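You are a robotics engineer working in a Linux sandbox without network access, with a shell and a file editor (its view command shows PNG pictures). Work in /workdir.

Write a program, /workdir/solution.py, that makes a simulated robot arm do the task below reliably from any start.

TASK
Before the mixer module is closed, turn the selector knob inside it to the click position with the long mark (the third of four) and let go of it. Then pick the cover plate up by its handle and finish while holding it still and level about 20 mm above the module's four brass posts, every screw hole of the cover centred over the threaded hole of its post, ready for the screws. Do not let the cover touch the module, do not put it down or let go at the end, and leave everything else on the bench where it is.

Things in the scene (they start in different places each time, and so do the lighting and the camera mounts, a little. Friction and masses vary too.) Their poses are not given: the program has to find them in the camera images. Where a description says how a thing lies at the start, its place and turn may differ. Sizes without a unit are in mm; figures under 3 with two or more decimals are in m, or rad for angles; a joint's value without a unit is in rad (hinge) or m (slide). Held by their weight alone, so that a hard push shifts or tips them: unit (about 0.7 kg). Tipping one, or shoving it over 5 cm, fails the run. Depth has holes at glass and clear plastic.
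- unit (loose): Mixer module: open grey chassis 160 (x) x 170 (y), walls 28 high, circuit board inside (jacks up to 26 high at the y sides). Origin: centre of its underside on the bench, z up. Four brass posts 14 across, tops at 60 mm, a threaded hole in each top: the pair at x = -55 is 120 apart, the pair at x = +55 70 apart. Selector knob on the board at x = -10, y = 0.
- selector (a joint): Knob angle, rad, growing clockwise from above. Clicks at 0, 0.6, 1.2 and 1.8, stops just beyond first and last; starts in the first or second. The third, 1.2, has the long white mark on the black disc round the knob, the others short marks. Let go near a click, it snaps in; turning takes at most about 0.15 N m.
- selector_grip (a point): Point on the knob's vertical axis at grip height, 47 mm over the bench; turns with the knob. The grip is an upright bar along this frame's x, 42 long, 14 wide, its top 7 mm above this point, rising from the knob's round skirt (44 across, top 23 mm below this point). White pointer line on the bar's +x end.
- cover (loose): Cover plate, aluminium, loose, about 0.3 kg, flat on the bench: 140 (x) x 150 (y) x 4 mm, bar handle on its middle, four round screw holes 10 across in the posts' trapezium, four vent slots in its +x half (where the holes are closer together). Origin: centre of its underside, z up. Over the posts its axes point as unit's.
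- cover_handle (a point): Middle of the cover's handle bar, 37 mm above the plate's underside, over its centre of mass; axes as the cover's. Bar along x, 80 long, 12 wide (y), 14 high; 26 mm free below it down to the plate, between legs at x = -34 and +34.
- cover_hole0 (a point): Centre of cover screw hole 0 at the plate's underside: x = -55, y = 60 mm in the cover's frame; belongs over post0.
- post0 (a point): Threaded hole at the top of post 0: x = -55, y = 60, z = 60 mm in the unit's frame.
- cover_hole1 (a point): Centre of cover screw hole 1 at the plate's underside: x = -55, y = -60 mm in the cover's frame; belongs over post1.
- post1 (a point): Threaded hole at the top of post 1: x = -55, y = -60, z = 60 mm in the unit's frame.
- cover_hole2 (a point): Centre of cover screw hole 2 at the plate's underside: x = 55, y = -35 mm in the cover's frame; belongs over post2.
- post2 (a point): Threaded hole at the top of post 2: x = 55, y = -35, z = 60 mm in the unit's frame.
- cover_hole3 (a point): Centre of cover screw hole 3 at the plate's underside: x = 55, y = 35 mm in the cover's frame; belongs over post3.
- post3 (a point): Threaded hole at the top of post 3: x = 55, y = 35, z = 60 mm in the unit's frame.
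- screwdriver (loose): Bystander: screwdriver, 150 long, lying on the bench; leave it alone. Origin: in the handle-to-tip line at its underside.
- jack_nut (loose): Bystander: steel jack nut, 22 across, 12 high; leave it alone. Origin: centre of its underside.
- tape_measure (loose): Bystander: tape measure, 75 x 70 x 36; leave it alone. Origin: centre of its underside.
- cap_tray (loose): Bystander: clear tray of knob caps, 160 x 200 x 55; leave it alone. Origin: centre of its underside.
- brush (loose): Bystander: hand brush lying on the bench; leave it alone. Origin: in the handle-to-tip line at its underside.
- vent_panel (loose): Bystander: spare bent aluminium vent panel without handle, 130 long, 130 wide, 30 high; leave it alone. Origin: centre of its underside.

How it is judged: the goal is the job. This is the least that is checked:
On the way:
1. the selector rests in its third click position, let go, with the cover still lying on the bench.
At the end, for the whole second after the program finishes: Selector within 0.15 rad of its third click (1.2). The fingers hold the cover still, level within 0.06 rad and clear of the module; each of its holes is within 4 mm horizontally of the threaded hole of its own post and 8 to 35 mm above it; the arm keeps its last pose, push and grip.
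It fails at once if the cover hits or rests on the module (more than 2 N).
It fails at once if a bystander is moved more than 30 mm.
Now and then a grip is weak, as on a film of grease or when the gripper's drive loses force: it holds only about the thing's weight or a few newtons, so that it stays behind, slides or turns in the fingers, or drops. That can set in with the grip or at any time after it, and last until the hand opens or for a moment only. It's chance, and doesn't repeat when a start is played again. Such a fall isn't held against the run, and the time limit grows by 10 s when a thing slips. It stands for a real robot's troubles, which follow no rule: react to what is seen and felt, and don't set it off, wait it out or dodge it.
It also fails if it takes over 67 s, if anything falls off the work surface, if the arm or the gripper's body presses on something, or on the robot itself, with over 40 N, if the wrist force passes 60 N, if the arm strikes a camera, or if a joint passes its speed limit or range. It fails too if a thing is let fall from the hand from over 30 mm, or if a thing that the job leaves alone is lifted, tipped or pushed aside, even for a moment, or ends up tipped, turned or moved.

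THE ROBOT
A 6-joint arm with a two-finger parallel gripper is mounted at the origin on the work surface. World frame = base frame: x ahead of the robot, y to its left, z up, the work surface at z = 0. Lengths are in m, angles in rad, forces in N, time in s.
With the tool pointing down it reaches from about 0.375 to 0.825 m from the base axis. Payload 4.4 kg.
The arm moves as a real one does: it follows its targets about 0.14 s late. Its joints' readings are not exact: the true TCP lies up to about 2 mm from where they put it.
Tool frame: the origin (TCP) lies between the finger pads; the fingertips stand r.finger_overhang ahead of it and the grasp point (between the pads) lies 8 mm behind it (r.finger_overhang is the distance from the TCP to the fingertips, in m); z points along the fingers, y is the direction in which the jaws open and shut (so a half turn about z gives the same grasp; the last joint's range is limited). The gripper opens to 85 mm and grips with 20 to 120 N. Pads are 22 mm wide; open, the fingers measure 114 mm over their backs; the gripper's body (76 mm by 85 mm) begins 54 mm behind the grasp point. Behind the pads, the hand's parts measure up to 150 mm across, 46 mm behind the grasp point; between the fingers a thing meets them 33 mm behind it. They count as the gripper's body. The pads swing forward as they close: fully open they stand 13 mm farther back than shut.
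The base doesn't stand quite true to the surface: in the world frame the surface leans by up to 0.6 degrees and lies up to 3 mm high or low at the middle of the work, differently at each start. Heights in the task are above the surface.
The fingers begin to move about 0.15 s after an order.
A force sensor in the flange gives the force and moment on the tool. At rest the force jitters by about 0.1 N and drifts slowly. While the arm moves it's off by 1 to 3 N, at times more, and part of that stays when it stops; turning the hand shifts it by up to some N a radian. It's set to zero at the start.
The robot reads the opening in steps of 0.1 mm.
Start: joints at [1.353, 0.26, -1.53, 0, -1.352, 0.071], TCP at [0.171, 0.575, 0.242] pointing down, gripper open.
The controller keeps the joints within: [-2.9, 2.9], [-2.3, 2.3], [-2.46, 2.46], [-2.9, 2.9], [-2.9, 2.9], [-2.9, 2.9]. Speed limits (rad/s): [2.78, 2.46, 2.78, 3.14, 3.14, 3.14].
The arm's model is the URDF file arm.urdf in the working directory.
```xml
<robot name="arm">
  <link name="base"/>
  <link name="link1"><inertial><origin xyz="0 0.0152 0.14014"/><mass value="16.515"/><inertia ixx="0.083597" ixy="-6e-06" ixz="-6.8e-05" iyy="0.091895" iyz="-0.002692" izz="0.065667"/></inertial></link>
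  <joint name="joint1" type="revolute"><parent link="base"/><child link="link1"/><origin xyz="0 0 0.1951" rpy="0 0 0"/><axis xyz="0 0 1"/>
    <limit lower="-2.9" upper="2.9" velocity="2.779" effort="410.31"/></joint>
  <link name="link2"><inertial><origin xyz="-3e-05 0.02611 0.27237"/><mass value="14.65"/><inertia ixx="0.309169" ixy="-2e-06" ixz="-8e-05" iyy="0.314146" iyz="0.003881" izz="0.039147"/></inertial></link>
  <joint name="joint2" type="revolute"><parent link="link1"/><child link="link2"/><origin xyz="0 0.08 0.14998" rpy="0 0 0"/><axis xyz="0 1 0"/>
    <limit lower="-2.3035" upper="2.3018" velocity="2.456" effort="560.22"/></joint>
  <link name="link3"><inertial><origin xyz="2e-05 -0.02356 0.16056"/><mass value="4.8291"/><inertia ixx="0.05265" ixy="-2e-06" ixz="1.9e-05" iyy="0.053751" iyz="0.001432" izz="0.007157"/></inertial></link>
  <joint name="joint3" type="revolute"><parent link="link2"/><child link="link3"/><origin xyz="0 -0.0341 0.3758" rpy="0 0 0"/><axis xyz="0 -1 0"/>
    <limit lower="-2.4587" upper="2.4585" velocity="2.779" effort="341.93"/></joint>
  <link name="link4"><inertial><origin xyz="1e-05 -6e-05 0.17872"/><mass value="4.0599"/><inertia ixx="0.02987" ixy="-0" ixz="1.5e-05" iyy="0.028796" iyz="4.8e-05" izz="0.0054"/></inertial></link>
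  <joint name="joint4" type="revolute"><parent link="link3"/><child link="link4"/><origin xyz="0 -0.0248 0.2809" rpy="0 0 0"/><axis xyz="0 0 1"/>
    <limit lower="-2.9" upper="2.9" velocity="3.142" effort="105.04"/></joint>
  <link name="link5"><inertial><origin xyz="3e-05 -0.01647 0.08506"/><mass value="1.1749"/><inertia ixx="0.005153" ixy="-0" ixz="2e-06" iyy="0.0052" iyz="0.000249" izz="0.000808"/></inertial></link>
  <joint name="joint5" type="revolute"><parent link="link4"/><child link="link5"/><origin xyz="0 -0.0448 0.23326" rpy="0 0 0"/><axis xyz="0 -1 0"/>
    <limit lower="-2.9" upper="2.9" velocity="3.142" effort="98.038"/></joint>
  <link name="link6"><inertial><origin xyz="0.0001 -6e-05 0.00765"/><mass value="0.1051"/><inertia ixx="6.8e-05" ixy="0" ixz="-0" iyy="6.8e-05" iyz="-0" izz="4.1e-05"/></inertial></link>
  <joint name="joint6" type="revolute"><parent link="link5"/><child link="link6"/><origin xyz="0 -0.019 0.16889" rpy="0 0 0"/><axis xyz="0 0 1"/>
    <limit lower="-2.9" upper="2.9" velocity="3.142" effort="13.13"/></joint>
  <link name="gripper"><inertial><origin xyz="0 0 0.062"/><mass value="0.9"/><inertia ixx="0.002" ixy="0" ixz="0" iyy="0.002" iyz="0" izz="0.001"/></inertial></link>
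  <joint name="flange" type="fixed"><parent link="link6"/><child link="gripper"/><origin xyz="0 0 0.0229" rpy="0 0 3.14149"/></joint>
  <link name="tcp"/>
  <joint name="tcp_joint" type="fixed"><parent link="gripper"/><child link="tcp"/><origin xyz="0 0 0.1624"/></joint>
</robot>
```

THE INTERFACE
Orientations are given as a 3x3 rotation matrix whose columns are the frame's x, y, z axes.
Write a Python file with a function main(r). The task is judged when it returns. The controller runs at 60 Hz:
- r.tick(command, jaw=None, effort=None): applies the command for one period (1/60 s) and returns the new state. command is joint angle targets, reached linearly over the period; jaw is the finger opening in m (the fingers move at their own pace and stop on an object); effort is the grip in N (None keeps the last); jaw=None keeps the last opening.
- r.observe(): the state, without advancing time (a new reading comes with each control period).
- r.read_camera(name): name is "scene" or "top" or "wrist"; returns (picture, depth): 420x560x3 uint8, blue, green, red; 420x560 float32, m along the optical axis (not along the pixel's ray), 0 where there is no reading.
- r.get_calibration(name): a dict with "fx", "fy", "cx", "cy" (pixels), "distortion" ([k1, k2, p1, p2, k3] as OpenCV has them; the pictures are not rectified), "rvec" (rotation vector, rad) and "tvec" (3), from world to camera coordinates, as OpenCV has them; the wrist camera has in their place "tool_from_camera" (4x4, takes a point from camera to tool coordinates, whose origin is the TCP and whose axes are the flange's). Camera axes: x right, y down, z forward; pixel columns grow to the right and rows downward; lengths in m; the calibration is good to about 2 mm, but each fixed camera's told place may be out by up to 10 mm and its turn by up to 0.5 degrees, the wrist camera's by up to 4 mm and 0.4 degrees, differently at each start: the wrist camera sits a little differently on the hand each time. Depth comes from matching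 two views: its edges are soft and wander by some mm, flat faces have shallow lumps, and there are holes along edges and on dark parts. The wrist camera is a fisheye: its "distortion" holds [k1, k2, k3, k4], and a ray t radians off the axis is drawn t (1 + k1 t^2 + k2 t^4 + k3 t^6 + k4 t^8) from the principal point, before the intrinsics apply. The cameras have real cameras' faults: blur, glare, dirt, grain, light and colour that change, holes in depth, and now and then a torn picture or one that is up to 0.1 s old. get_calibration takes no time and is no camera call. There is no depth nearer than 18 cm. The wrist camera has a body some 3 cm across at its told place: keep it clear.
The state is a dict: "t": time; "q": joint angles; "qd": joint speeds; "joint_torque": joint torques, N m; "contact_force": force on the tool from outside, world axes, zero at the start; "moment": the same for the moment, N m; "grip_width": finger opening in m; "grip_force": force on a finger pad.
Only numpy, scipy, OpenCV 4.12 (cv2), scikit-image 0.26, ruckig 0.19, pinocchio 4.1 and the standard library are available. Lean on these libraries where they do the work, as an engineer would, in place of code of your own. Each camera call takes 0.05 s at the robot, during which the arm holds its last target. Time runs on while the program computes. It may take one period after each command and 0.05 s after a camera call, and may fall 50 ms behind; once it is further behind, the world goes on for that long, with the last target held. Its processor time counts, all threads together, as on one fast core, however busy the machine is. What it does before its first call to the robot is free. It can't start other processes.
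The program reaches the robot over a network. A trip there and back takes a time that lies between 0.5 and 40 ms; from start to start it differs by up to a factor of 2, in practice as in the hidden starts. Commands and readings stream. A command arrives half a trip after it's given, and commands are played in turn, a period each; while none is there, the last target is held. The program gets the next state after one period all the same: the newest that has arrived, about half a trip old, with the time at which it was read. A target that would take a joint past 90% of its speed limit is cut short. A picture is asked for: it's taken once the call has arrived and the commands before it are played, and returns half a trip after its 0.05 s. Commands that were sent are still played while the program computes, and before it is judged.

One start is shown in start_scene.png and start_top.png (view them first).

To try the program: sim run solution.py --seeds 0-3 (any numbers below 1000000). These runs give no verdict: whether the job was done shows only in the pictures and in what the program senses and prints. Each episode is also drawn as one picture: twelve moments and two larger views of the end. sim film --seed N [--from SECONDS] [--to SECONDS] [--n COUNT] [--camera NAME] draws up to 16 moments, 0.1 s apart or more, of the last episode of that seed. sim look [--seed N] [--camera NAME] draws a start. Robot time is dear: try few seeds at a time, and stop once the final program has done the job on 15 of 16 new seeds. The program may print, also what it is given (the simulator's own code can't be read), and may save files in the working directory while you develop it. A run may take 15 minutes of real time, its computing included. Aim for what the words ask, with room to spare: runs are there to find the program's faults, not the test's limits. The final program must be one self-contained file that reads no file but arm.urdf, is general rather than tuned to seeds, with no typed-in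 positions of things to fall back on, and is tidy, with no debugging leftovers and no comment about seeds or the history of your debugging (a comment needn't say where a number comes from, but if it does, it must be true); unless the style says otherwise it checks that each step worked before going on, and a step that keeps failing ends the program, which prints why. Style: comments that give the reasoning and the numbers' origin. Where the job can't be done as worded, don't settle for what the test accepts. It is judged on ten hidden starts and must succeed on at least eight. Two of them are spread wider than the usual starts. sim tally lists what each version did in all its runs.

View /workdir/start_scene.png

View /workdir/start_top.png

```bash
cd /workdir; ls -la; sim --help; sim run --help; sim look --help; sim film --help; nproc; python3 -V
```

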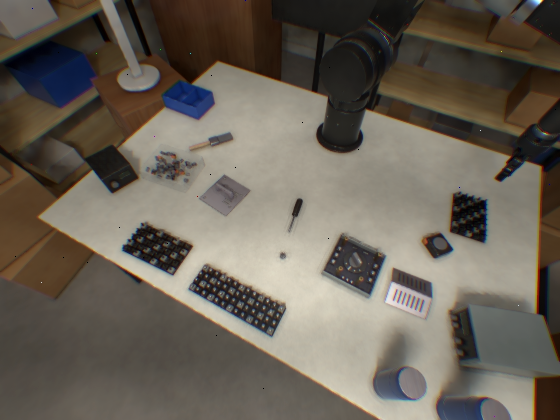

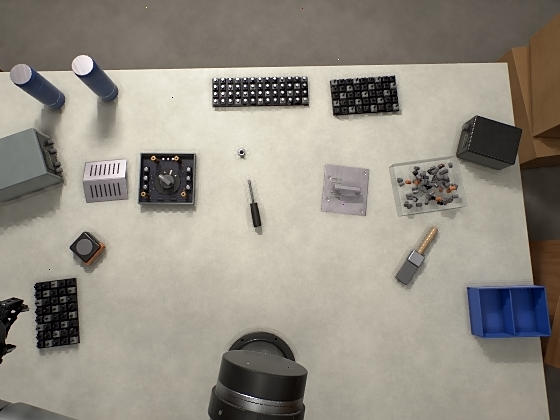

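```text
total 572
drwxr-xr-x  3 agent agent   4096 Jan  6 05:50 .
drwxr-xr-x 23 root  root    4096 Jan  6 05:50 ..
-rw-r--r--  1 agent agent   3039 Jan  1  1970 arm.urdf
drwxr-xr-x  2 agent agent   4096 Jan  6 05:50 pics
-rw-r--r--  1 agent agent 269107 Jan  1  1970 start_scene.png
-rw-r--r--  1 agent agent 296562 Jan  1  1970 start_top.png
usage: sim [-h] {run,look,film,tally} ...

positional arguments:
  {run,look,film,tally}

options:
  -h, --help            show this help message and exit
usage: sim run [-h] [--seeds SEEDS] [--film] program

positional arguments:
  program

options:
  -h, --help     show this help message and exit
  --seeds SEEDS
  --film
usage: sim look [-h] [--seed SEED] [--camera CAMERA]

options:
  -h, --help       show this help message and exit
  --seed SEED
  --camera CAMERA
usage: sim film [-h] [--seed SEED] [--from START] [--to STOP] [--n N]
                [--camera CAMERA]

options:
  -h, --help       show this help message and exit
  --seed SEED
  --from START
  --to STOP
  --n N
  --camera CAMERA
4
Python 3.13.15
```

```bash
cd /workdir; for s in 1 2 3 4 5 6; do sim look --seed $s --camera top; done; sim look --seed 1 --camera wrist; ls pics; sim tally
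```

```text
picture: /workdir/pics/look_1.png
picture: /workdir/pics/look_2.png
picture: /workdir/pics/look_3.png
picture: /workdir/pics/look_4.png
picture: /workdir/pics/look_5.png
picture: /workdir/pics/look_6.png
picture: /workdir/pics/look_7.png
look_1.png
look_2.png
look_3.png
look_4.png
look_5.png
look_6.png
look_7.png
no runs yet
```

```bash
cd /workdir; python3 -c "
import cv2,numpy as np
im=[cv2.imread(f'pics/look_{i}.png') for i in range(1,8)]
print([i.shape for i in im])
cv2.imwrite('m.png',np.vstack([np.hstack(im[:3]),np.hstack(im[3:6])]))"
```

View /workdir/m.png

View /workdir/pics/look_7.png

```text
[(420, 560, 3), (420, 560, 3), (420, 560, 3), (420, 560, 3), (420, 560, 3), (420, 560, 3), (420, 560, 3)]
```

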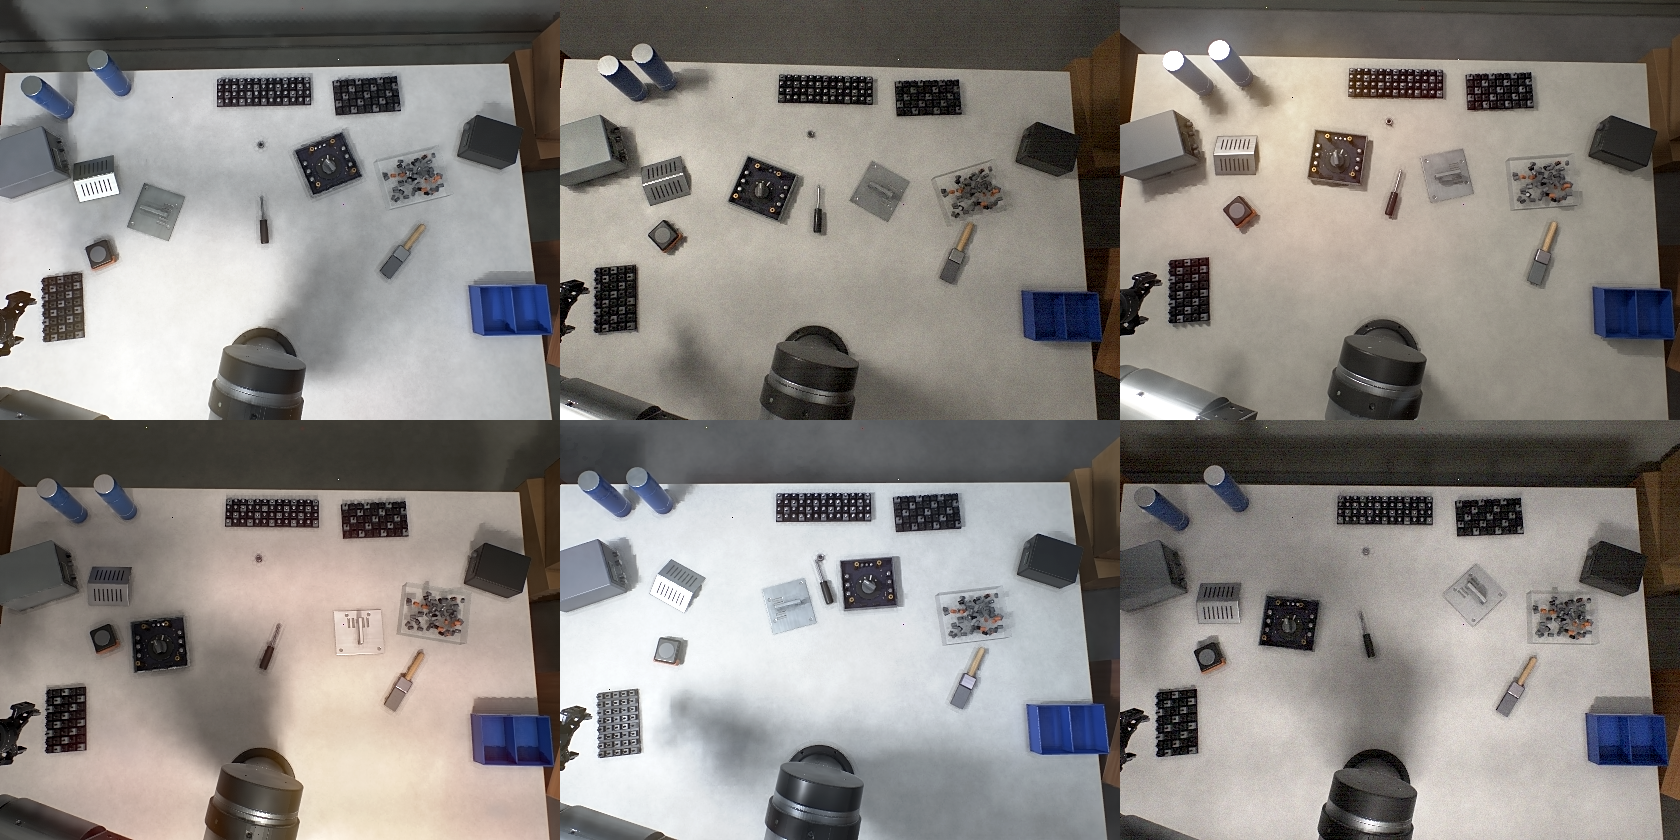

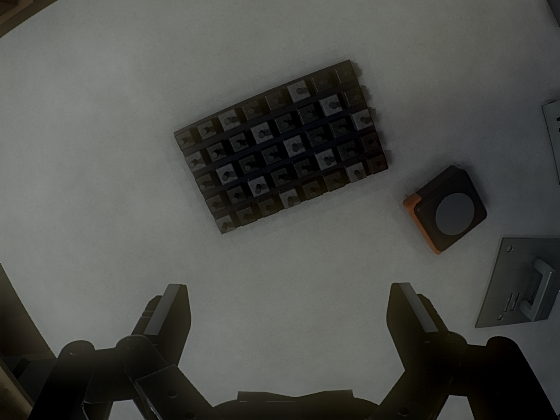

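```bash
cd /workdir; mkdir -p d; cat > probe.py <<'E'
import pickle,time,numpy as np
def main(r):
    D={}
    for n in ['top','scene','wrist']:
        D[n]=([r.read_camera(n) for _ in range(3)],r.get_calibration(n))
        print(n,D[n][1])
    D['s']=r.observe();print(D['s'],r.finger_overhang,[a for a in dir(r) if a[0]!='_'])
    pickle.dump(D,open(f'd/p_{time.time():.3f}.pkl','wb'))
E
sim run probe.py --seeds 1-4; ls d
```

```text
seed 1: ran (1.76 s)
  peaks (forces smoothed over 0.04 s; joint_speed as a share of its limit): {'wrist_N': 0.02, 'joint_speed': 0.0}
  printed:
    top {'fx': 432.41625, 'fy': 432.41625, 'cx': 276.805, 'cy': 189.98749999999998, 'distortion': array([0., 0., 0., 0., 0.]), 'rvec': array([ 2.11131797, -2.15475701,  0.17089334]), 'tvec': array([-0.03210589,  0.51430464,  1.2938664 ])}
    scene {'fx': 288.3222222222222, 'fy': 288.3222222222222, 'cx': 279.5, 'cy': 209.5, 'distortion': array([-0.0091,  0.0116,  0.    ,  0.    ,  0.    ]), 'rvec': array([ 1.48931878,  2.28851457, -0.68519475]), 'tvec': array([ 0.23790094, -0.34433342,  1.35455152])}
    wrist {'fx': 366.8875, 'fy': 366.625, 'cx': 279.5, 'cy': 209.5, 'distortion': array([-0.012,  0.   ,  0.   ,  0.   ]), 'tool_from_camera': array([[-1.53345473e-03, -9.44772887e-01, -3.27722200e-01,
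             8.47372754e-02],
           [ 9.99998822e-01, -1.42843209e-03, -5.61173479e-04,
            -6.89422473e-03],
           [ 6.20525801e-05, -3.27722674e-01,  9.44773965e-01,
            -1.31671995e-01],
           [ 0.00000000e+00,  0.00000000e+00,  0.00000000e+00,
             1.00000000e+00]])}
    {'t': 0.4583, 'q': array([ 1.35321517e+00,  2.60517167e-01, -1.53045870e+00,  8.22179559e-05,
           -1.35170314e+00,  7.13074934e-02]), 'qd': array([-0.00042407, -0.00026624, -0.00029138,  0.00031373, -0.00027616,
            0.00035205]), 'joint_torque': array([-5.06910576e-01, -5.64552926e+01,  3.60082420e+01, -1.36443934e+00,
            1.39962532e-02,  1.14008977e-02]), 'contact_force': array([-0.19614409, -0.19182691, -0.15481424]), 'moment': array([0.00435577, 0.00863194, 0.00533668]), 'grip_force': 0.0, 'grip_width': 0.085436} 0.011 ['Unreachable', 'finger_overhang', 'get_calibration', 'observe', 'read_camera', 'tick']
seed 2: ran (1.77 s)
  peaks (forces smoothed over 0.04 s; joint_speed as a share of its limit): {'wrist_N': 0.03, 'joint_speed': 0.0}
  printed:
    top {'fx': 432.41625, 'fy': 432.41625, 'cx': 276.805, 'cy': 189.98749999999998, 'distortion': array([0., 0., 0., 0., 0.]), 'rvec': array([ 2.15414885, -2.12167993,  0.20181308]), 'tvec': array([-0.0689494 ,  0.52549416,  1.29565643])}
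    scene {'fx': 288.3222222222222, 'fy': 288.3222222222222, 'cx': 279.5, 'cy': 209.5, 'distortion': array([-0.0091,  0.0116,  0.    ,  0.    ,  0.    ]), 'rvec': array([ 1.45161153,  2.33867713, -0.70347085]), 'tvec': array([ 0.28093485, -0.3383591 ,  1.3758319 ])}
    wrist {'fx': 366.8875, 'fy': 366.625, 'cx': 279.5, 'cy': 209.5, 'distortion': array([-0.012,  0.   ,  0.   ,  0.   ]), 'tool_from_camera': array([[-1.53345473e-03, -9.44772887e-01, -3.27722200e-01,
             8.47361437e-02],
           [ 9.99998822e-01, -1.42843209e-03, -5.61173479e-04,
            -6.89546689e-03],
           [ 6.20525801e-05, -3.27722674e-01,  9.44773965e-01,
            -1.31672739e-01],
           [ 0.00000000e+00,  0.00000000e+00,  0.00000000e+00,
             1.00000000e+00]])}
    {'t': 0.4667, 'q': array([ 1.35320144e+00,  2.60525203e-01, -1.53043693e+00,  8.23034955e-05,
           -1.35170498e+00,  7.13010766e-02]), 'qd': array([ 0.00031837,  0.00189586, -0.00028878,  0.00078725, -0.00057238,
            0.00070925]), 'joint_torque': array([ 1.52360582e-01, -8.10529498e+01,  3.58920703e+01, -1.32130621e+00,
           -3.04320396e-02, -1.38833828e-03]), 'contact_force': array([ 0.12960156, -0.10740583,  0.0023925 ]), 'moment': array([ 0.00029363,  0.00162459, -0.00526338]), 'grip_force': 0.0, 'grip_width': 0.085436} 0.011 ['Unreachable', 'finger_overhang', 'get_calibration', 'observe', 'read_camera', 'tick']
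seed 3: ran (1.77 s)
  peaks (forces smoothed over 0.04 s; joint_speed as a share of its limit): {'wrist_N': 0.04, 'joint_speed': 0.0}
  printed:
    top {'fx': 432.41625, 'fy': 432.41625, 'cx': 276.805, 'cy': 189.98749999999998, 'distortion': array([0., 0., 0., 0., 0.]), 'rvec': array([ 2.16320752, -2.11410711,  0.15503017]), 'tvec': array([-0.05223555,  0.49914525,  1.30391476])}
    scene {'fx': 288.3222222222222, 'fy': 288.3222222222222, 'cx': 279.5, 'cy': 209.5, 'distortion': array([-0.0091,  0.0116,  0.    ,  0.    ,  0.    ]), 'rvec': array([ 1.4711115 ,  2.33729892, -0.69364372]), 'tvec': array([ 0.28026289, -0.34472653,  1.36932799])}
    wrist {'fx': 366.8875, 'fy': 366.625, 'cx': 279.5, 'cy': 209.5, 'distortion': array([-0.012,  0.   ,  0.   ,  0.   ]), 'tool_from_camera': array([[-1.53345473e-03, -9.44772887e-01, -3.27722200e-01,
             8.47367438e-02],
           [ 9.99998822e-01, -1.42843209e-03, -5.61173479e-04,
            -6.89498605e-03],
           [ 6.20525801e-05, -3.27722674e-01,  9.44773965e-01,
            -1.31671653e-01],
           [ 0.00000000e+00,  0.00000000e+00,  0.00000000e+00,
             1.00000000e+00]])}
    {'t': 0.475, 'q': array([ 1.35320032e+00,  2.60507098e-01, -1.53044671e+00,  7.08845828e-05,
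           -1.35170262e+00,  7.12969396e-02]), 'qd': array([-5.22211623e-05,  1.29264467e-04,  6.12290431e-04,  7.35841870e-04,
           -2.87468822e-04, -2.44078340e-05]), 'joint_torque': array([ 5.99692384e-01, -8.09893183e+01,  5.16385665e+01, -1.29693247e+00,
           -9.77713515e-03,  2.09935013e-02]), 'contact_force': array([ 0.18767169, -0.17764206,  0.07401635]), 'moment': array([-3.72414519e-03,  6.20728296e-05,  3.50606871e-03]), 'grip_force': 0.0, 'grip_width': 0.085436} 0.011 ['Unreachable', 'finger_overhang', 'get_calibration', 'observe', 'read_camera', 'tick']
seed 4: ran (1.76 s)
  peaks (forces smoothed over 0.04 s; joint_speed as a share of its limit): {'wrist_N': 0.04, 'joint_speed': 0.0}
  printed:
    top {'fx': 432.41625, 'fy': 432.41625, 'cx': 276.805, 'cy': 189.98749999999998, 'distortion': array([0., 0., 0., 0., 0.]), 'rvec': array([ 2.1369733 , -2.11944813,  0.16762068]), 'tvec': array([-0.0471415 ,  0.51721408,  1.29689122])}
    scene {'fx': 288.3222222222222, 'fy': 288.3222222222222, 'cx': 279.5, 'cy': 209.5, 'distortion': array([-0.0091,  0.0116,  0.    ,  0.    ,  0.    ]), 'rvec': array([ 1.47080013,  2.29068074, -0.72540756]), 'tvec': array([ 0.23386719, -0.31280125,  1.39841877])}
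    wrist {'fx': 366.8875, 'fy': 366.625, 'cx': 279.5, 'cy': 209.5, 'distortion': array([-0.012,  0.   ,  0.   ,  0.   ]), 'tool_from_camera': array([[-1.53345473e-03, -9.44772887e-01, -3.27722200e-01,
             8.47377571e-02],
           [ 9.99998822e-01, -1.42843209e-03, -5.61173479e-04,
            -6.89358046e-03],
           [ 6.20525801e-05, -3.27722674e-01,  9.44773965e-01,
            -1.31672116e-01],
           [ 0.00000000e+00,  0.00000000e+00,  0.00000000e+00,
             1.00000000e+00]])}
    {'t': 0.4583, 'q': array([ 1.35320390e+00,  2.60502572e-01, -1.53045261e+00,  7.03515025e-05,
           -1.35170110e+00,  7.12988496e-02]), 'qd': array([-0.0004946 , -0.00060487, -0.0005368 , -0.00025118,  0.00067933,
           -0.0009247 ]), 'joint_torque': array([-3.59974533e-01, -8.00035118e+01,  5.16077847e+01, -1.34320642e+00,
            9.51307828e-03, -5.57536403e-03]), 'contact_force': array([-0.08995133, -0.09952648, -0.30951614]), 'moment': array([-0.00356915,  0.00349253, -0.00654587]), 'grip_force': 0.0, 'grip_width': 0.085436} 0.011 ['Unreachable', 'finger_overhang', 'get_calibration', 'observe', 'read_camera', 'tick']
4 run
p_1799214714.081.pkl
p_1799214714.106.pkl
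p_1799214714.313.pkl
p_1799214714.766.pkl
```

```bash
cd /workdir; cat > v1.py <<'E'
import pickle,glob,cv2,numpy as np
rows=[]
for f in sorted(glob.glob('d/p_*')):
    D=pickle.load(open(f,'rb')); fr,c=D['top']
    d=np.median([x[1] for x in fr],0); d=fr[0][1]
    v,u=np.mgrid[:420,:560]
    P=np.dstack([(u-c['cx'])/c['fx']*d,(v-c['cy'])/c['fy']*d,d])
    R=cv2.Rodrigues(c['rvec'])[0]; W=(P-c['tvec'])@R
    h=cv2.applyColorMap(np.clip((W[...,2]+.015)/.08*255,0,255).astype('u1'),cv2.COLORMAP_TURBO);h[d==0]=0
    rows.append(cv2.resize(np.hstack([fr[0][0][100:300,60:500],h[100:300,60:500]]),None,fx=2,fy=2,interpolation=0))
cv2.imwrite('m.png',np.vstack(rows))
E
python3 v1.py
```

View /workdir/m.png

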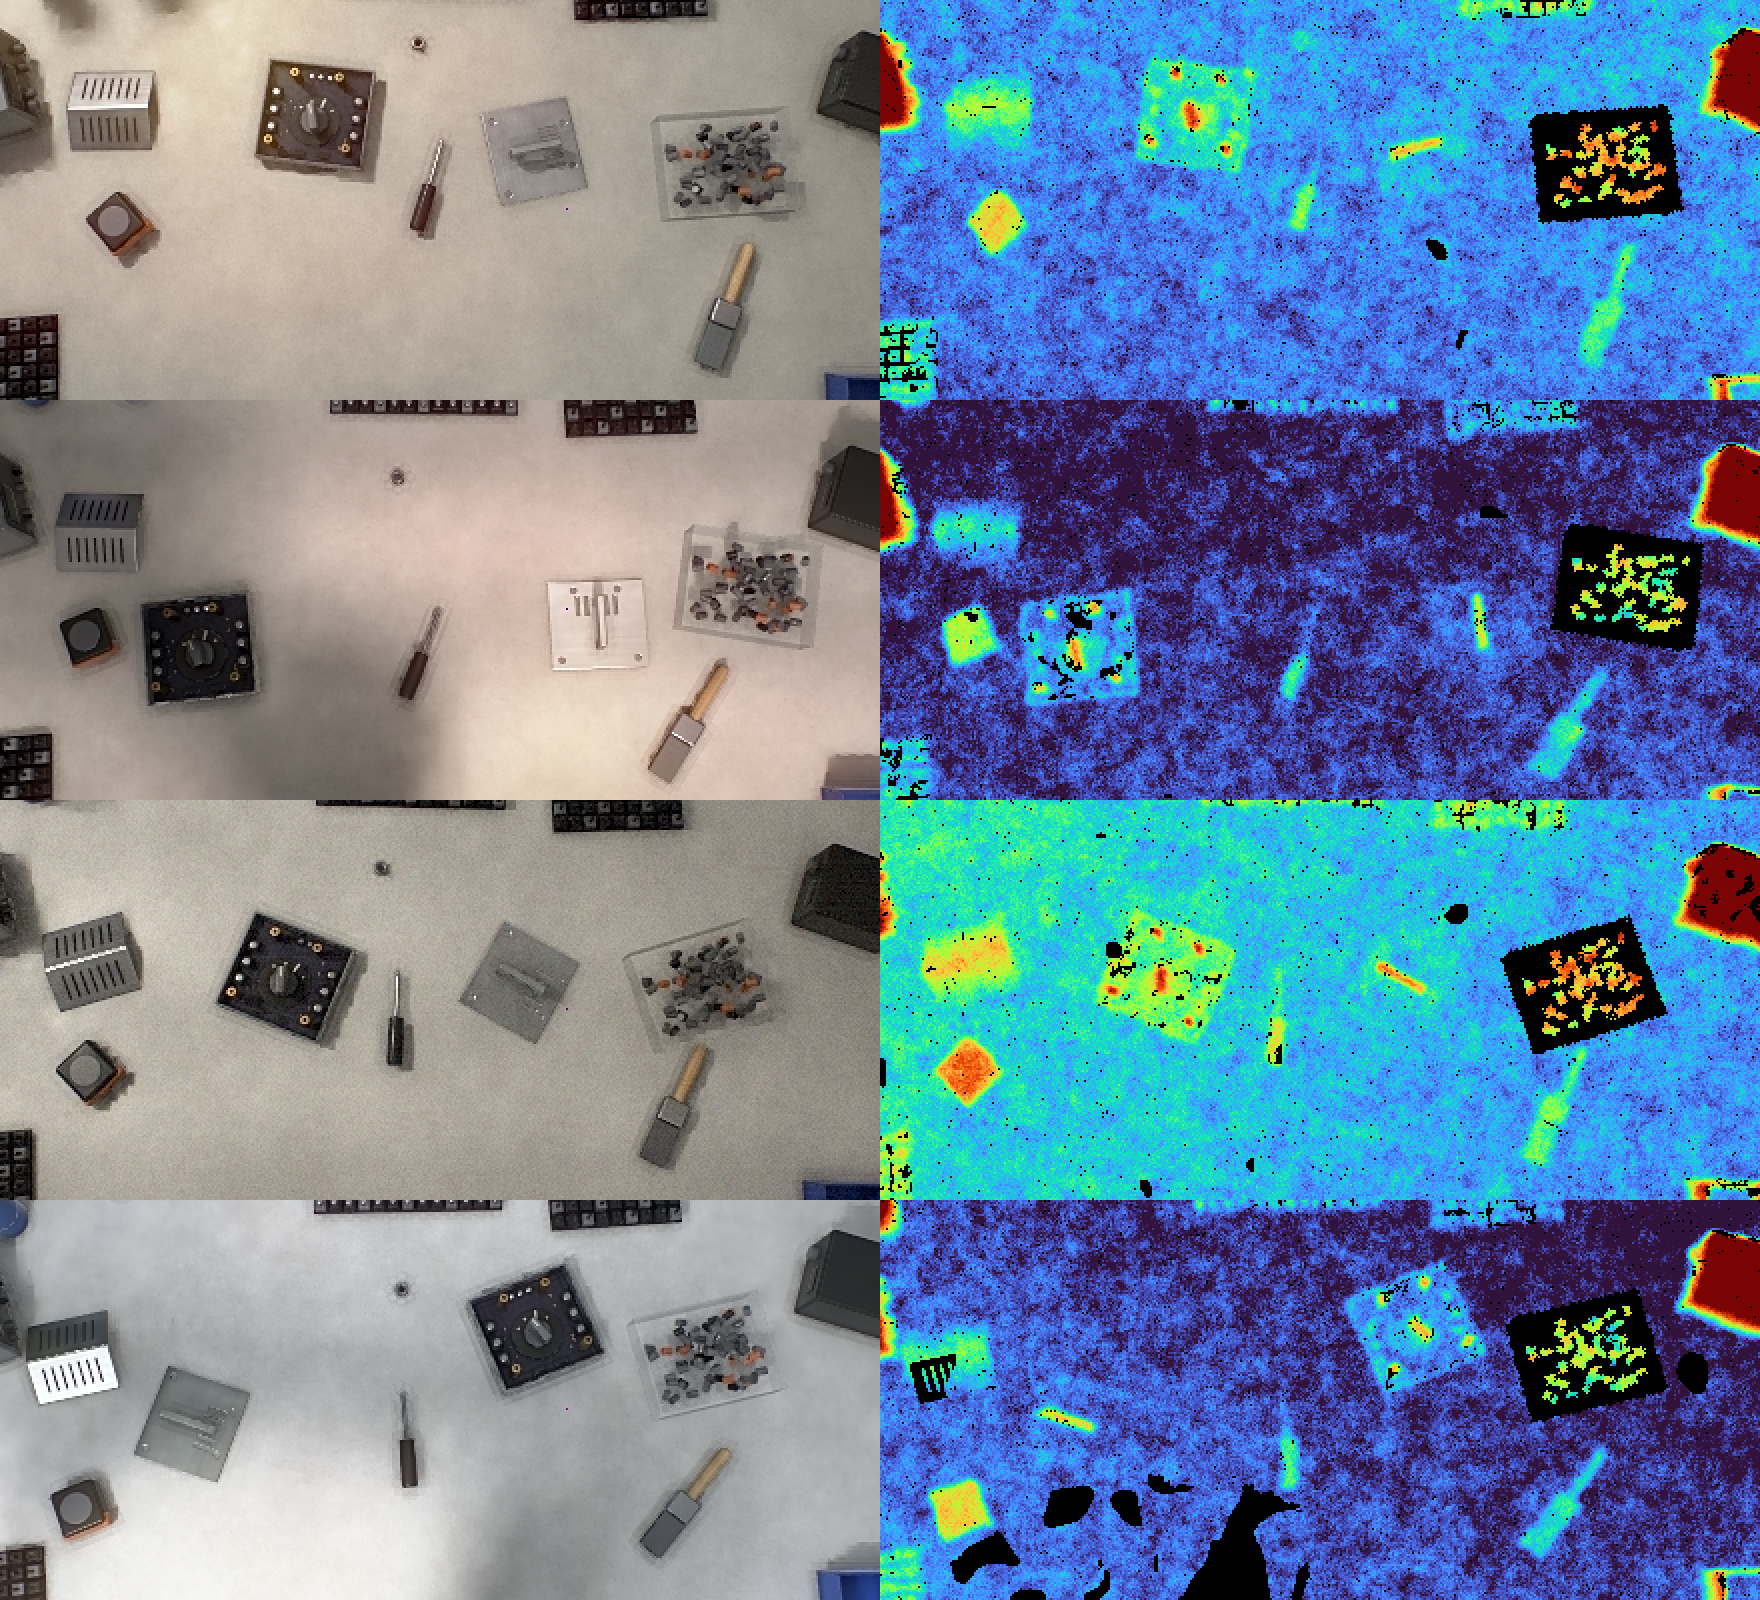

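```bash
cd /workdir; cat > base.py <<'E'
import cv2
import numpy as np
import pinocchio as pin
from scipy.optimize import least_squares
from scipy.spatial.transform import Rotation
cv2.setNumThreads(1)
DT=1/60
def wrap(a): return (a+np.pi)%(2*np.pi)-np.pi
def pose(p,yaw=0.0):
    T=np.eye(4);c,s=np.cos(yaw),np.sin(yaw);T[:2,:2]=[[c,-s],[s,c]];T[:3,3]=p;return T
DOWN=np.diag([1.,-1,-1,1])
MODEL=pin.buildModelFromUrdf('arm.urdf');DATA=MODEL.createData();TCP=MODEL.getFrameId('tcp')
def fk(q):
    pin.framesForwardKinematics(MODEL,DATA,np.asarray(q));return DATA.oMf[TCP].homogeneous
def ik(T,q):
    q=np.array(q)
    for _ in range(60):
        e=pin.log6(pin.SE3(fk(q)).actInv(pin.SE3(T))).vector
        if np.abs(e).max()<1e-6: return q
        J=pin.computeFrameJacobian(MODEL,DATA,q,TCP)
        d=np.linalg.solve(J.T@J+1e-6*np.eye(6),J.T@e); q+=d*min(1,.4/np.abs(d).max())
    return None
def cloud(depth,c):
    v,u=np.nonzero(depth>0)
    K=np.array([[c['fx'],0,c['cx']],[0,c['fy'],c['cy']],[0,0,1]])
    n=cv2.undistortPoints(np.c_[u,v].astype('f4')[:,None],K,c['distortion'])[:,0]
    P=np.c_[n,np.ones(len(n))]*depth[v,u][:,None]
    return (P-c['tvec'])@cv2.Rodrigues(c['rvec'])[0]
CELL=.004;X0,Y0,NX,NY=.2,-.68,190,340
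def heightmap(P):
    P=P[(P[:,0]>X0)&(P[:,0]<X0+NX*CELL)&(P[:,1]>Y0)&(P[:,1]<Y0+NY*CELL)]
    A=np.c_[P[:,:2],np.ones(len(P))];w=np.zeros(3)
    for tol in (.03,.012,.007,.005):
        m=np.abs(P[::7,2]-A[::7]@w)<tol;w=np.linalg.lstsq(A[::7][m],P[::7][m,2],rcond=None)[0]
    h=np.clip(P[:,2]-A@w,-.01,.08)
    i=((P[:,0]-X0)/CELL).astype(int)*NY+((P[:,1]-Y0)/CELL).astype(int)
    n=np.bincount(i,minlength=NX*NY);H=np.bincount(i,h,NX*NY)/np.maximum(n,1)
    return H.reshape(NX,NY).astype('f4'),(n>0).reshape(NX,NY).astype('f4'),w
POSTS=np.array([[-55,60],[-55,-60],[55,-35],[55,35]])*1e-3
def unit_h(x,y):
    h=np.where((abs(x)<.08)&(abs(y)<.085),.016,0.)
    h[(abs(x)<.08)&(abs(y)<.085)&((abs(x)>.076)|(abs(y)>.081))]=.028
    h[np.hypot(x+.01,y)<.022]=.034
    for p in POSTS: h[np.hypot(x-p[0],y-p[1])<.007]=.06
    return h,(abs(x)<.1)&(abs(y)<.105)
def cover_h(x,y):
    h=np.where((abs(x)<.07)&(abs(y)<.075),.004,0.)
    h[(abs(x)<.04)&(abs(y)<.006)]=.044
    return h,(abs(x)<.075)&(abs(y)<.08)
def match(H,V,f,yaws,n=3):
    g=np.arange(-36,37)*CELL;X,Y=np.meshgrid(g,g,indexing='ij')
    best=np.full(H.shape,-9.,'f4');arg=np.zeros(H.shape)
    F=lambda a,k:cv2.filter2D(a,-1,k.astype('f4'),borderType=cv2.BORDER_CONSTANT)
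    for a in yaws:
        c,s=np.cos(a),np.sin(a);t,m=f(c*X+s*Y,-s*X+c*Y);t=cv2.GaussianBlur(t,(0,0),.8)*m
        e=F(H*H*V,m)-2*F(H*V,t)+F(V,t*t); tt=(t*t).sum()
        sc=(F(V,t*t)-e)/tt
        arg[sc>best]=a;best=np.maximum(best,sc)
    out=[]
    for _ in range(n):
        i,j=np.unravel_index(best.argmax(),best.shape);out.append((float(best[i,j]),X0+(i+.5)*CELL,Y0+(j+.5)*CELL,arg[i,j]))
        best[max(i-15,0):i+15,max(j-15,0):j+15]=-9
    return out
E
cat > v2.py <<'E'
from base import *
import pickle,glob,time
for f in sorted(glob.glob('d/p_*')):
    D=pickle.load(open(f,'rb'))
    for n in ['top','scene']:
        fr,c=D[n];t=time.time()
        H,V,w=heightmap(np.vstack([cloud(x[1],c) for x in fr[:2]]))
        print(n,w.round(4));print(np.round(match(H,V,unit_h,np.arange(0,6.28,.175)),3).tolist());print(np.round(match(H,V,cover_h,np.arange(0,3.14,.175)),3).tolist(),time.time()-t)
print(fk(D['s']['q']))
E
python3 v2.py
```

```text
top [ 0.009  -0.0026 -0.0054]
[[0.825, 0.61, 0.154, 6.125], [0.602, 0.842, -0.354, 0.0], [0.506, 0.598, 0.49, 1.75]]
[[0.798, 0.558, -0.198, 1.925], [0.551, 0.462, -0.022, 2.975], [0.411, 0.29, -0.486, 2.45]] 1.5756256580352783
scene [ 0.0113 -0.0003 -0.0091]
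[[0.774, 0.602, 0.158, 6.125], [0.569, 0.834, -0.342, 0.0], [0.493, 0.622, 0.49, 0.0]]
[[0.542, 0.462, -0.014, 2.8], [0.495, 0.558, -0.19, 1.925], [0.297, 0.29, -0.474, 2.8]] 1.5231153964996338
top [-0.0086 -0.0015 -0.007 ]
[[0.797, 0.414, 0.33, 0.175], [0.6, 0.834, -0.35, 0.0], [0.514, 0.834, -0.414, 0.0]]
[[0.746, 0.458, -0.302, 0.175], [0.446, 0.374, -0.014, 2.8], [0.321, 0.206, -0.646, 1.75]] 1.5688648223876953
scene [-0.0111 -0.0009  0.0182]
[[0.716, 0.41, 0.322, 0.175], [0.498, 0.614, 0.494, 0.0], [0.472, 0.834, -0.342, 0.0]]
[[0.516, 0.378, -0.01, 2.8], [0.49, 0.462, -0.302, 0.0], [0.246, 0.214, -0.654, 1.925]] 1.567547082901001
top [0.0058 0.0083 0.0036]
[[0.859, 0.534, 0.174, 5.95], [0.6, 0.85, -0.374, 0.0], [0.524, 0.846, -0.314, 0.0]]
[[0.78, 0.538, -0.194, 1.05], [0.59, 0.438, -0.002, 0.0], [0.362, 0.302, -0.418, 2.625]] 1.6001825332641602
scene [ 0.0016  0.0149 -0.009 ]
[[0.74, 0.518, 0.178, 5.95], [0.527, 0.83, -0.338, 0.0], [0.504, 0.554, 0.486, 0.0]]
[[0.624, 0.518, -0.19, 1.05], [0.59, 0.418, 0.006, 2.975], [0.306, 0.21, -0.654, 1.575]] 1.588796615600586
top [-0.0107  0.0075 -0.0035]
[[0.853, 0.606, -0.206, 0.35], [0.615, 0.838, -0.33, 0.0], [0.514, 0.838, -0.394, 0.0]]
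[[0.757, 0.466, 0.346, 1.225], [0.573, 0.39, 0.002, 0.0], [0.403, 0.21, -0.646, 1.575]] 1.5532398223876953
scene [-0.007   0.0038 -0.0026]
[[0.728, 0.61, -0.222, 0.35], [0.541, 0.838, -0.374, 0.0], [0.441, 0.586, 0.498, 1.225]]
[[0.533, 0.47, 0.326, 1.225], [0.511, 0.402, -0.014, 0.0], [0.378, 0.302, -0.406, 2.45]] 1.5905802249908447
[[ 2.84805703e-01  9.58585215e-01 -3.12869678e-04  1.70789360e-01]
 [ 9.58584647e-01 -2.84805875e-01 -1.04341536e-03  5.74845446e-01]
 [-1.08930966e-03 -2.74142425e-06 -9.99999407e-01  2.41709406e-01]
 [ 0.00000000e+00  0.00000000e+00  0.00000000e+00  1.00000000e+00]]
```

```bash
cd /workdir; cat base.py > probe.py; cat >> probe.py <<'E'
import pickle,time
def main(r):
    c=r.get_calibration('top');fr=[r.read_camera('top') for _ in range(2)]
    H,V,w=heightmap(np.vstack([cloud(x[1],c) for x in fr]))
    u=match(H,V,unit_h,np.arange(-1.05,1.1,.175))[0];cv=match(H,V,cover_h,np.arange(-1.57,1.57,.175))[0]
    print(u,cv)
    q=r.observe()['q'];D=dict(u=u,cv=cv,cal=r.get_calibration('wrist'),v=[],top=(fr,c))
    def go(T):
        nonlocal q
        q1=ik(T,q);n=int(60*max(.6,np.abs(q1-q).max()*1.875/1.9))
        for k in range(1,n+1):
            s=k/n;r.tick(q+(q1-q)*s**3*(10-15*s+6*s*s))
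        q=q1;log=[]
        for k in range(24): log.append(np.linalg.norm(fk(r.tick(q)['q'])[:3,3]-T[:3,3]))
        print(np.round(np.array(log[::3])*1e3,2))
    for name,o,z in (('u',u,.15),('c',cv,.12)):
        for dy,back,dz in ((0,.04,.05),(0,.04,0),(1.2,.04,0),(-1.2,.04,0)):
            go(pose([o[1],o[2],z+dz],o[3]+dy)@pose([-back,0,0])@DOWN)
            D['v'].append((name,r.read_camera('wrist'),r.observe()['q']))
    pickle.dump(D,open(f'd/w_{time.time():.3f}.pkl','wb'))
E
sim run probe.py --seeds 3-6; cat > v3.py <<'E'
import pickle,glob,cv2,numpy as np
rows=[]
for f in sorted(glob.glob('d/w_*')):
    D=pickle.load(open(f,'rb'))
    rows.append(np.hstack([D['v'][i][1][0] for i in (1,2,5,6)]))
cv2.imwrite('m.png',np.vstack(rows))
E
python3 v3.py
```

View /workdir/m.png

```text
seed 3: ran (15.88 s, 0.54 s of it while the program computed)
  peaks (forces smoothed over 0.04 s; joint_speed as a share of its limit): {'wrist_N': 3.83, 'joint_speed': 0.69}
  printed:
    (0.8132449938975862, np.float64(0.6100000000000001), np.float64(0.15399999999999991), np.float64(-0.17499999999999982)) (0.7978671753359416, np.float64(0.558), np.float64(-0.19800000000000006), np.float64(-1.22))
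    [12.11  8.19  7.8   7.16  6.08  4.74  3.45  2.36]
    [3.47 5.51 5.73 5.54 5.45 5.27 4.85 4.19]
    [2.39 2.45 2.52 2.51 2.41 2.05 1.27 0.73]
    [2.64 2.01 1.46 1.02 0.68 0.46 0.31 0.23]
    [16.05  8.05  6.32  5.87  5.28  4.3   3.    1.7 ]
    [3.8  6.1  6.37 6.14 5.86 5.3  4.46 3.51]
    [3.98 3.69 3.23 2.63 2.   1.43 0.98 0.7 ]
    [3.39 2.52 1.79 1.23 0.8  0.52 0.49 0.53]
seed 4: ran (17.33 s, 0.55 s of it while the program computed)
  peaks (forces smoothed over 0.04 s; joint_speed as a share of its limit): {'wrist_N': 4.83, 'joint_speed': 0.6}
  printed:
    (0.7967279583756007, np.float64(0.41400000000000003), np.float64(0.32999999999999996), np.float64(0.17500000000000027)) (0.7458798513080109, np.float64(0.458), np.float64(-0.30200000000000005), np.float64(0.18000000000000038))
    [21.58  9.69  8.88  9.05  7.25  4.32  1.4   1.61]
    [2.77 4.46 5.42 5.28 5.15 4.86 4.34 3.62]
    [1.87 1.82 1.71 1.54 1.3  0.98 0.6  0.21]
    [2.47 1.9  1.42 1.04 0.75 0.55 0.41 0.3 ]
    [3.48 2.39 1.71 1.36 1.26 1.24 1.23 1.14]
    [3.88 6.36 6.93 6.55 6.   5.2  4.2  3.16]
    [1.61 1.63 1.48 1.53 1.62 1.6  1.44 1.16]
    [2.39 1.69 1.18 0.83 0.57 0.42 0.47 0.52]
seed 5: ran (16.22 s, 0.55 s of it while the program computed)
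  peaks (forces smoothed over 0.04 s; joint_speed as a share of its limit): {'wrist_N': 3.73, 'joint_speed': 0.69}
  printed:
    (0.8249655101478481, np.float64(0.6020000000000001), np.float64(-0.16600000000000004), np.float64(2.220446049250313e-16)) (0.7455662968785286, np.float64(0.534), np.float64(0.09399999999999997), np.float64(-1.22))
    [3.7  1.98 1.57 1.11 0.69 0.48 0.43 0.5 ]
    [2.69 5.24 6.12 5.93 5.82 5.52 4.94 4.14]
    [4.71 4.42 3.99 3.53 3.02 2.49 1.9  1.33]
    [3.09 2.33 1.7  1.18 0.78 0.6  0.67 0.72]
    [15.93  6.5   7.72  7.87  6.22  3.29  0.54  2.35]
    [3.35 6.1  6.86 6.56 6.17 5.54 4.67 3.72]
    [6.14 5.69 5.06 4.29 3.44 2.64 1.97 1.5 ]
    [4.19 3.04 2.   1.24 0.77 0.48 0.32 0.28]
seed 6: ran (17.87 s, 0.48 s of it while the program computed)
  peaks (forces smoothed over 0.04 s; joint_speed as a share of its limit): {'wrist_N': 4.49, 'joint_speed': 0.66}
  printed:
    (0.7639808862038265, np.float64(0.48600000000000004), np.float64(0.27), np.float64(-0.17499999999999982)) (0.7831725247620653, np.float64(0.5820000000000001), np.float64(-0.31800000000000006), np.float64(0.7050000000000003))
    [16.2   6.06  4.92  5.07  4.82  4.4   4.05  3.76]
    [3.65 5.61 5.77 5.53 5.34 4.92 4.29 3.52]
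    [3.62 3.76 3.44 2.76 1.96 1.29 0.8  0.53]
    [2.87 2.1  1.47 1.   0.65 0.46 0.53 0.61]
    [1.48 1.09 0.91 0.82 0.75 0.68 0.59 0.48]
    [3.03 5.89 6.32 6.07 5.95 5.63 4.99 4.14]
    [5.63 5.5  5.07 4.46 3.79 3.09 2.42 1.77]
    [1.12 0.75 0.61 0.49 0.28 0.06 0.28 0.43]
seed 3 drawn, picture: /workdir/pics/film_8_3.png
seed 4 drawn, picture: /workdir/pics/film_8_4.png
seed 5 drawn, picture: /workdir/pics/film_8_5.png
seed 6 drawn, picture: /workdir/pics/film_8_6.png
4 run
```

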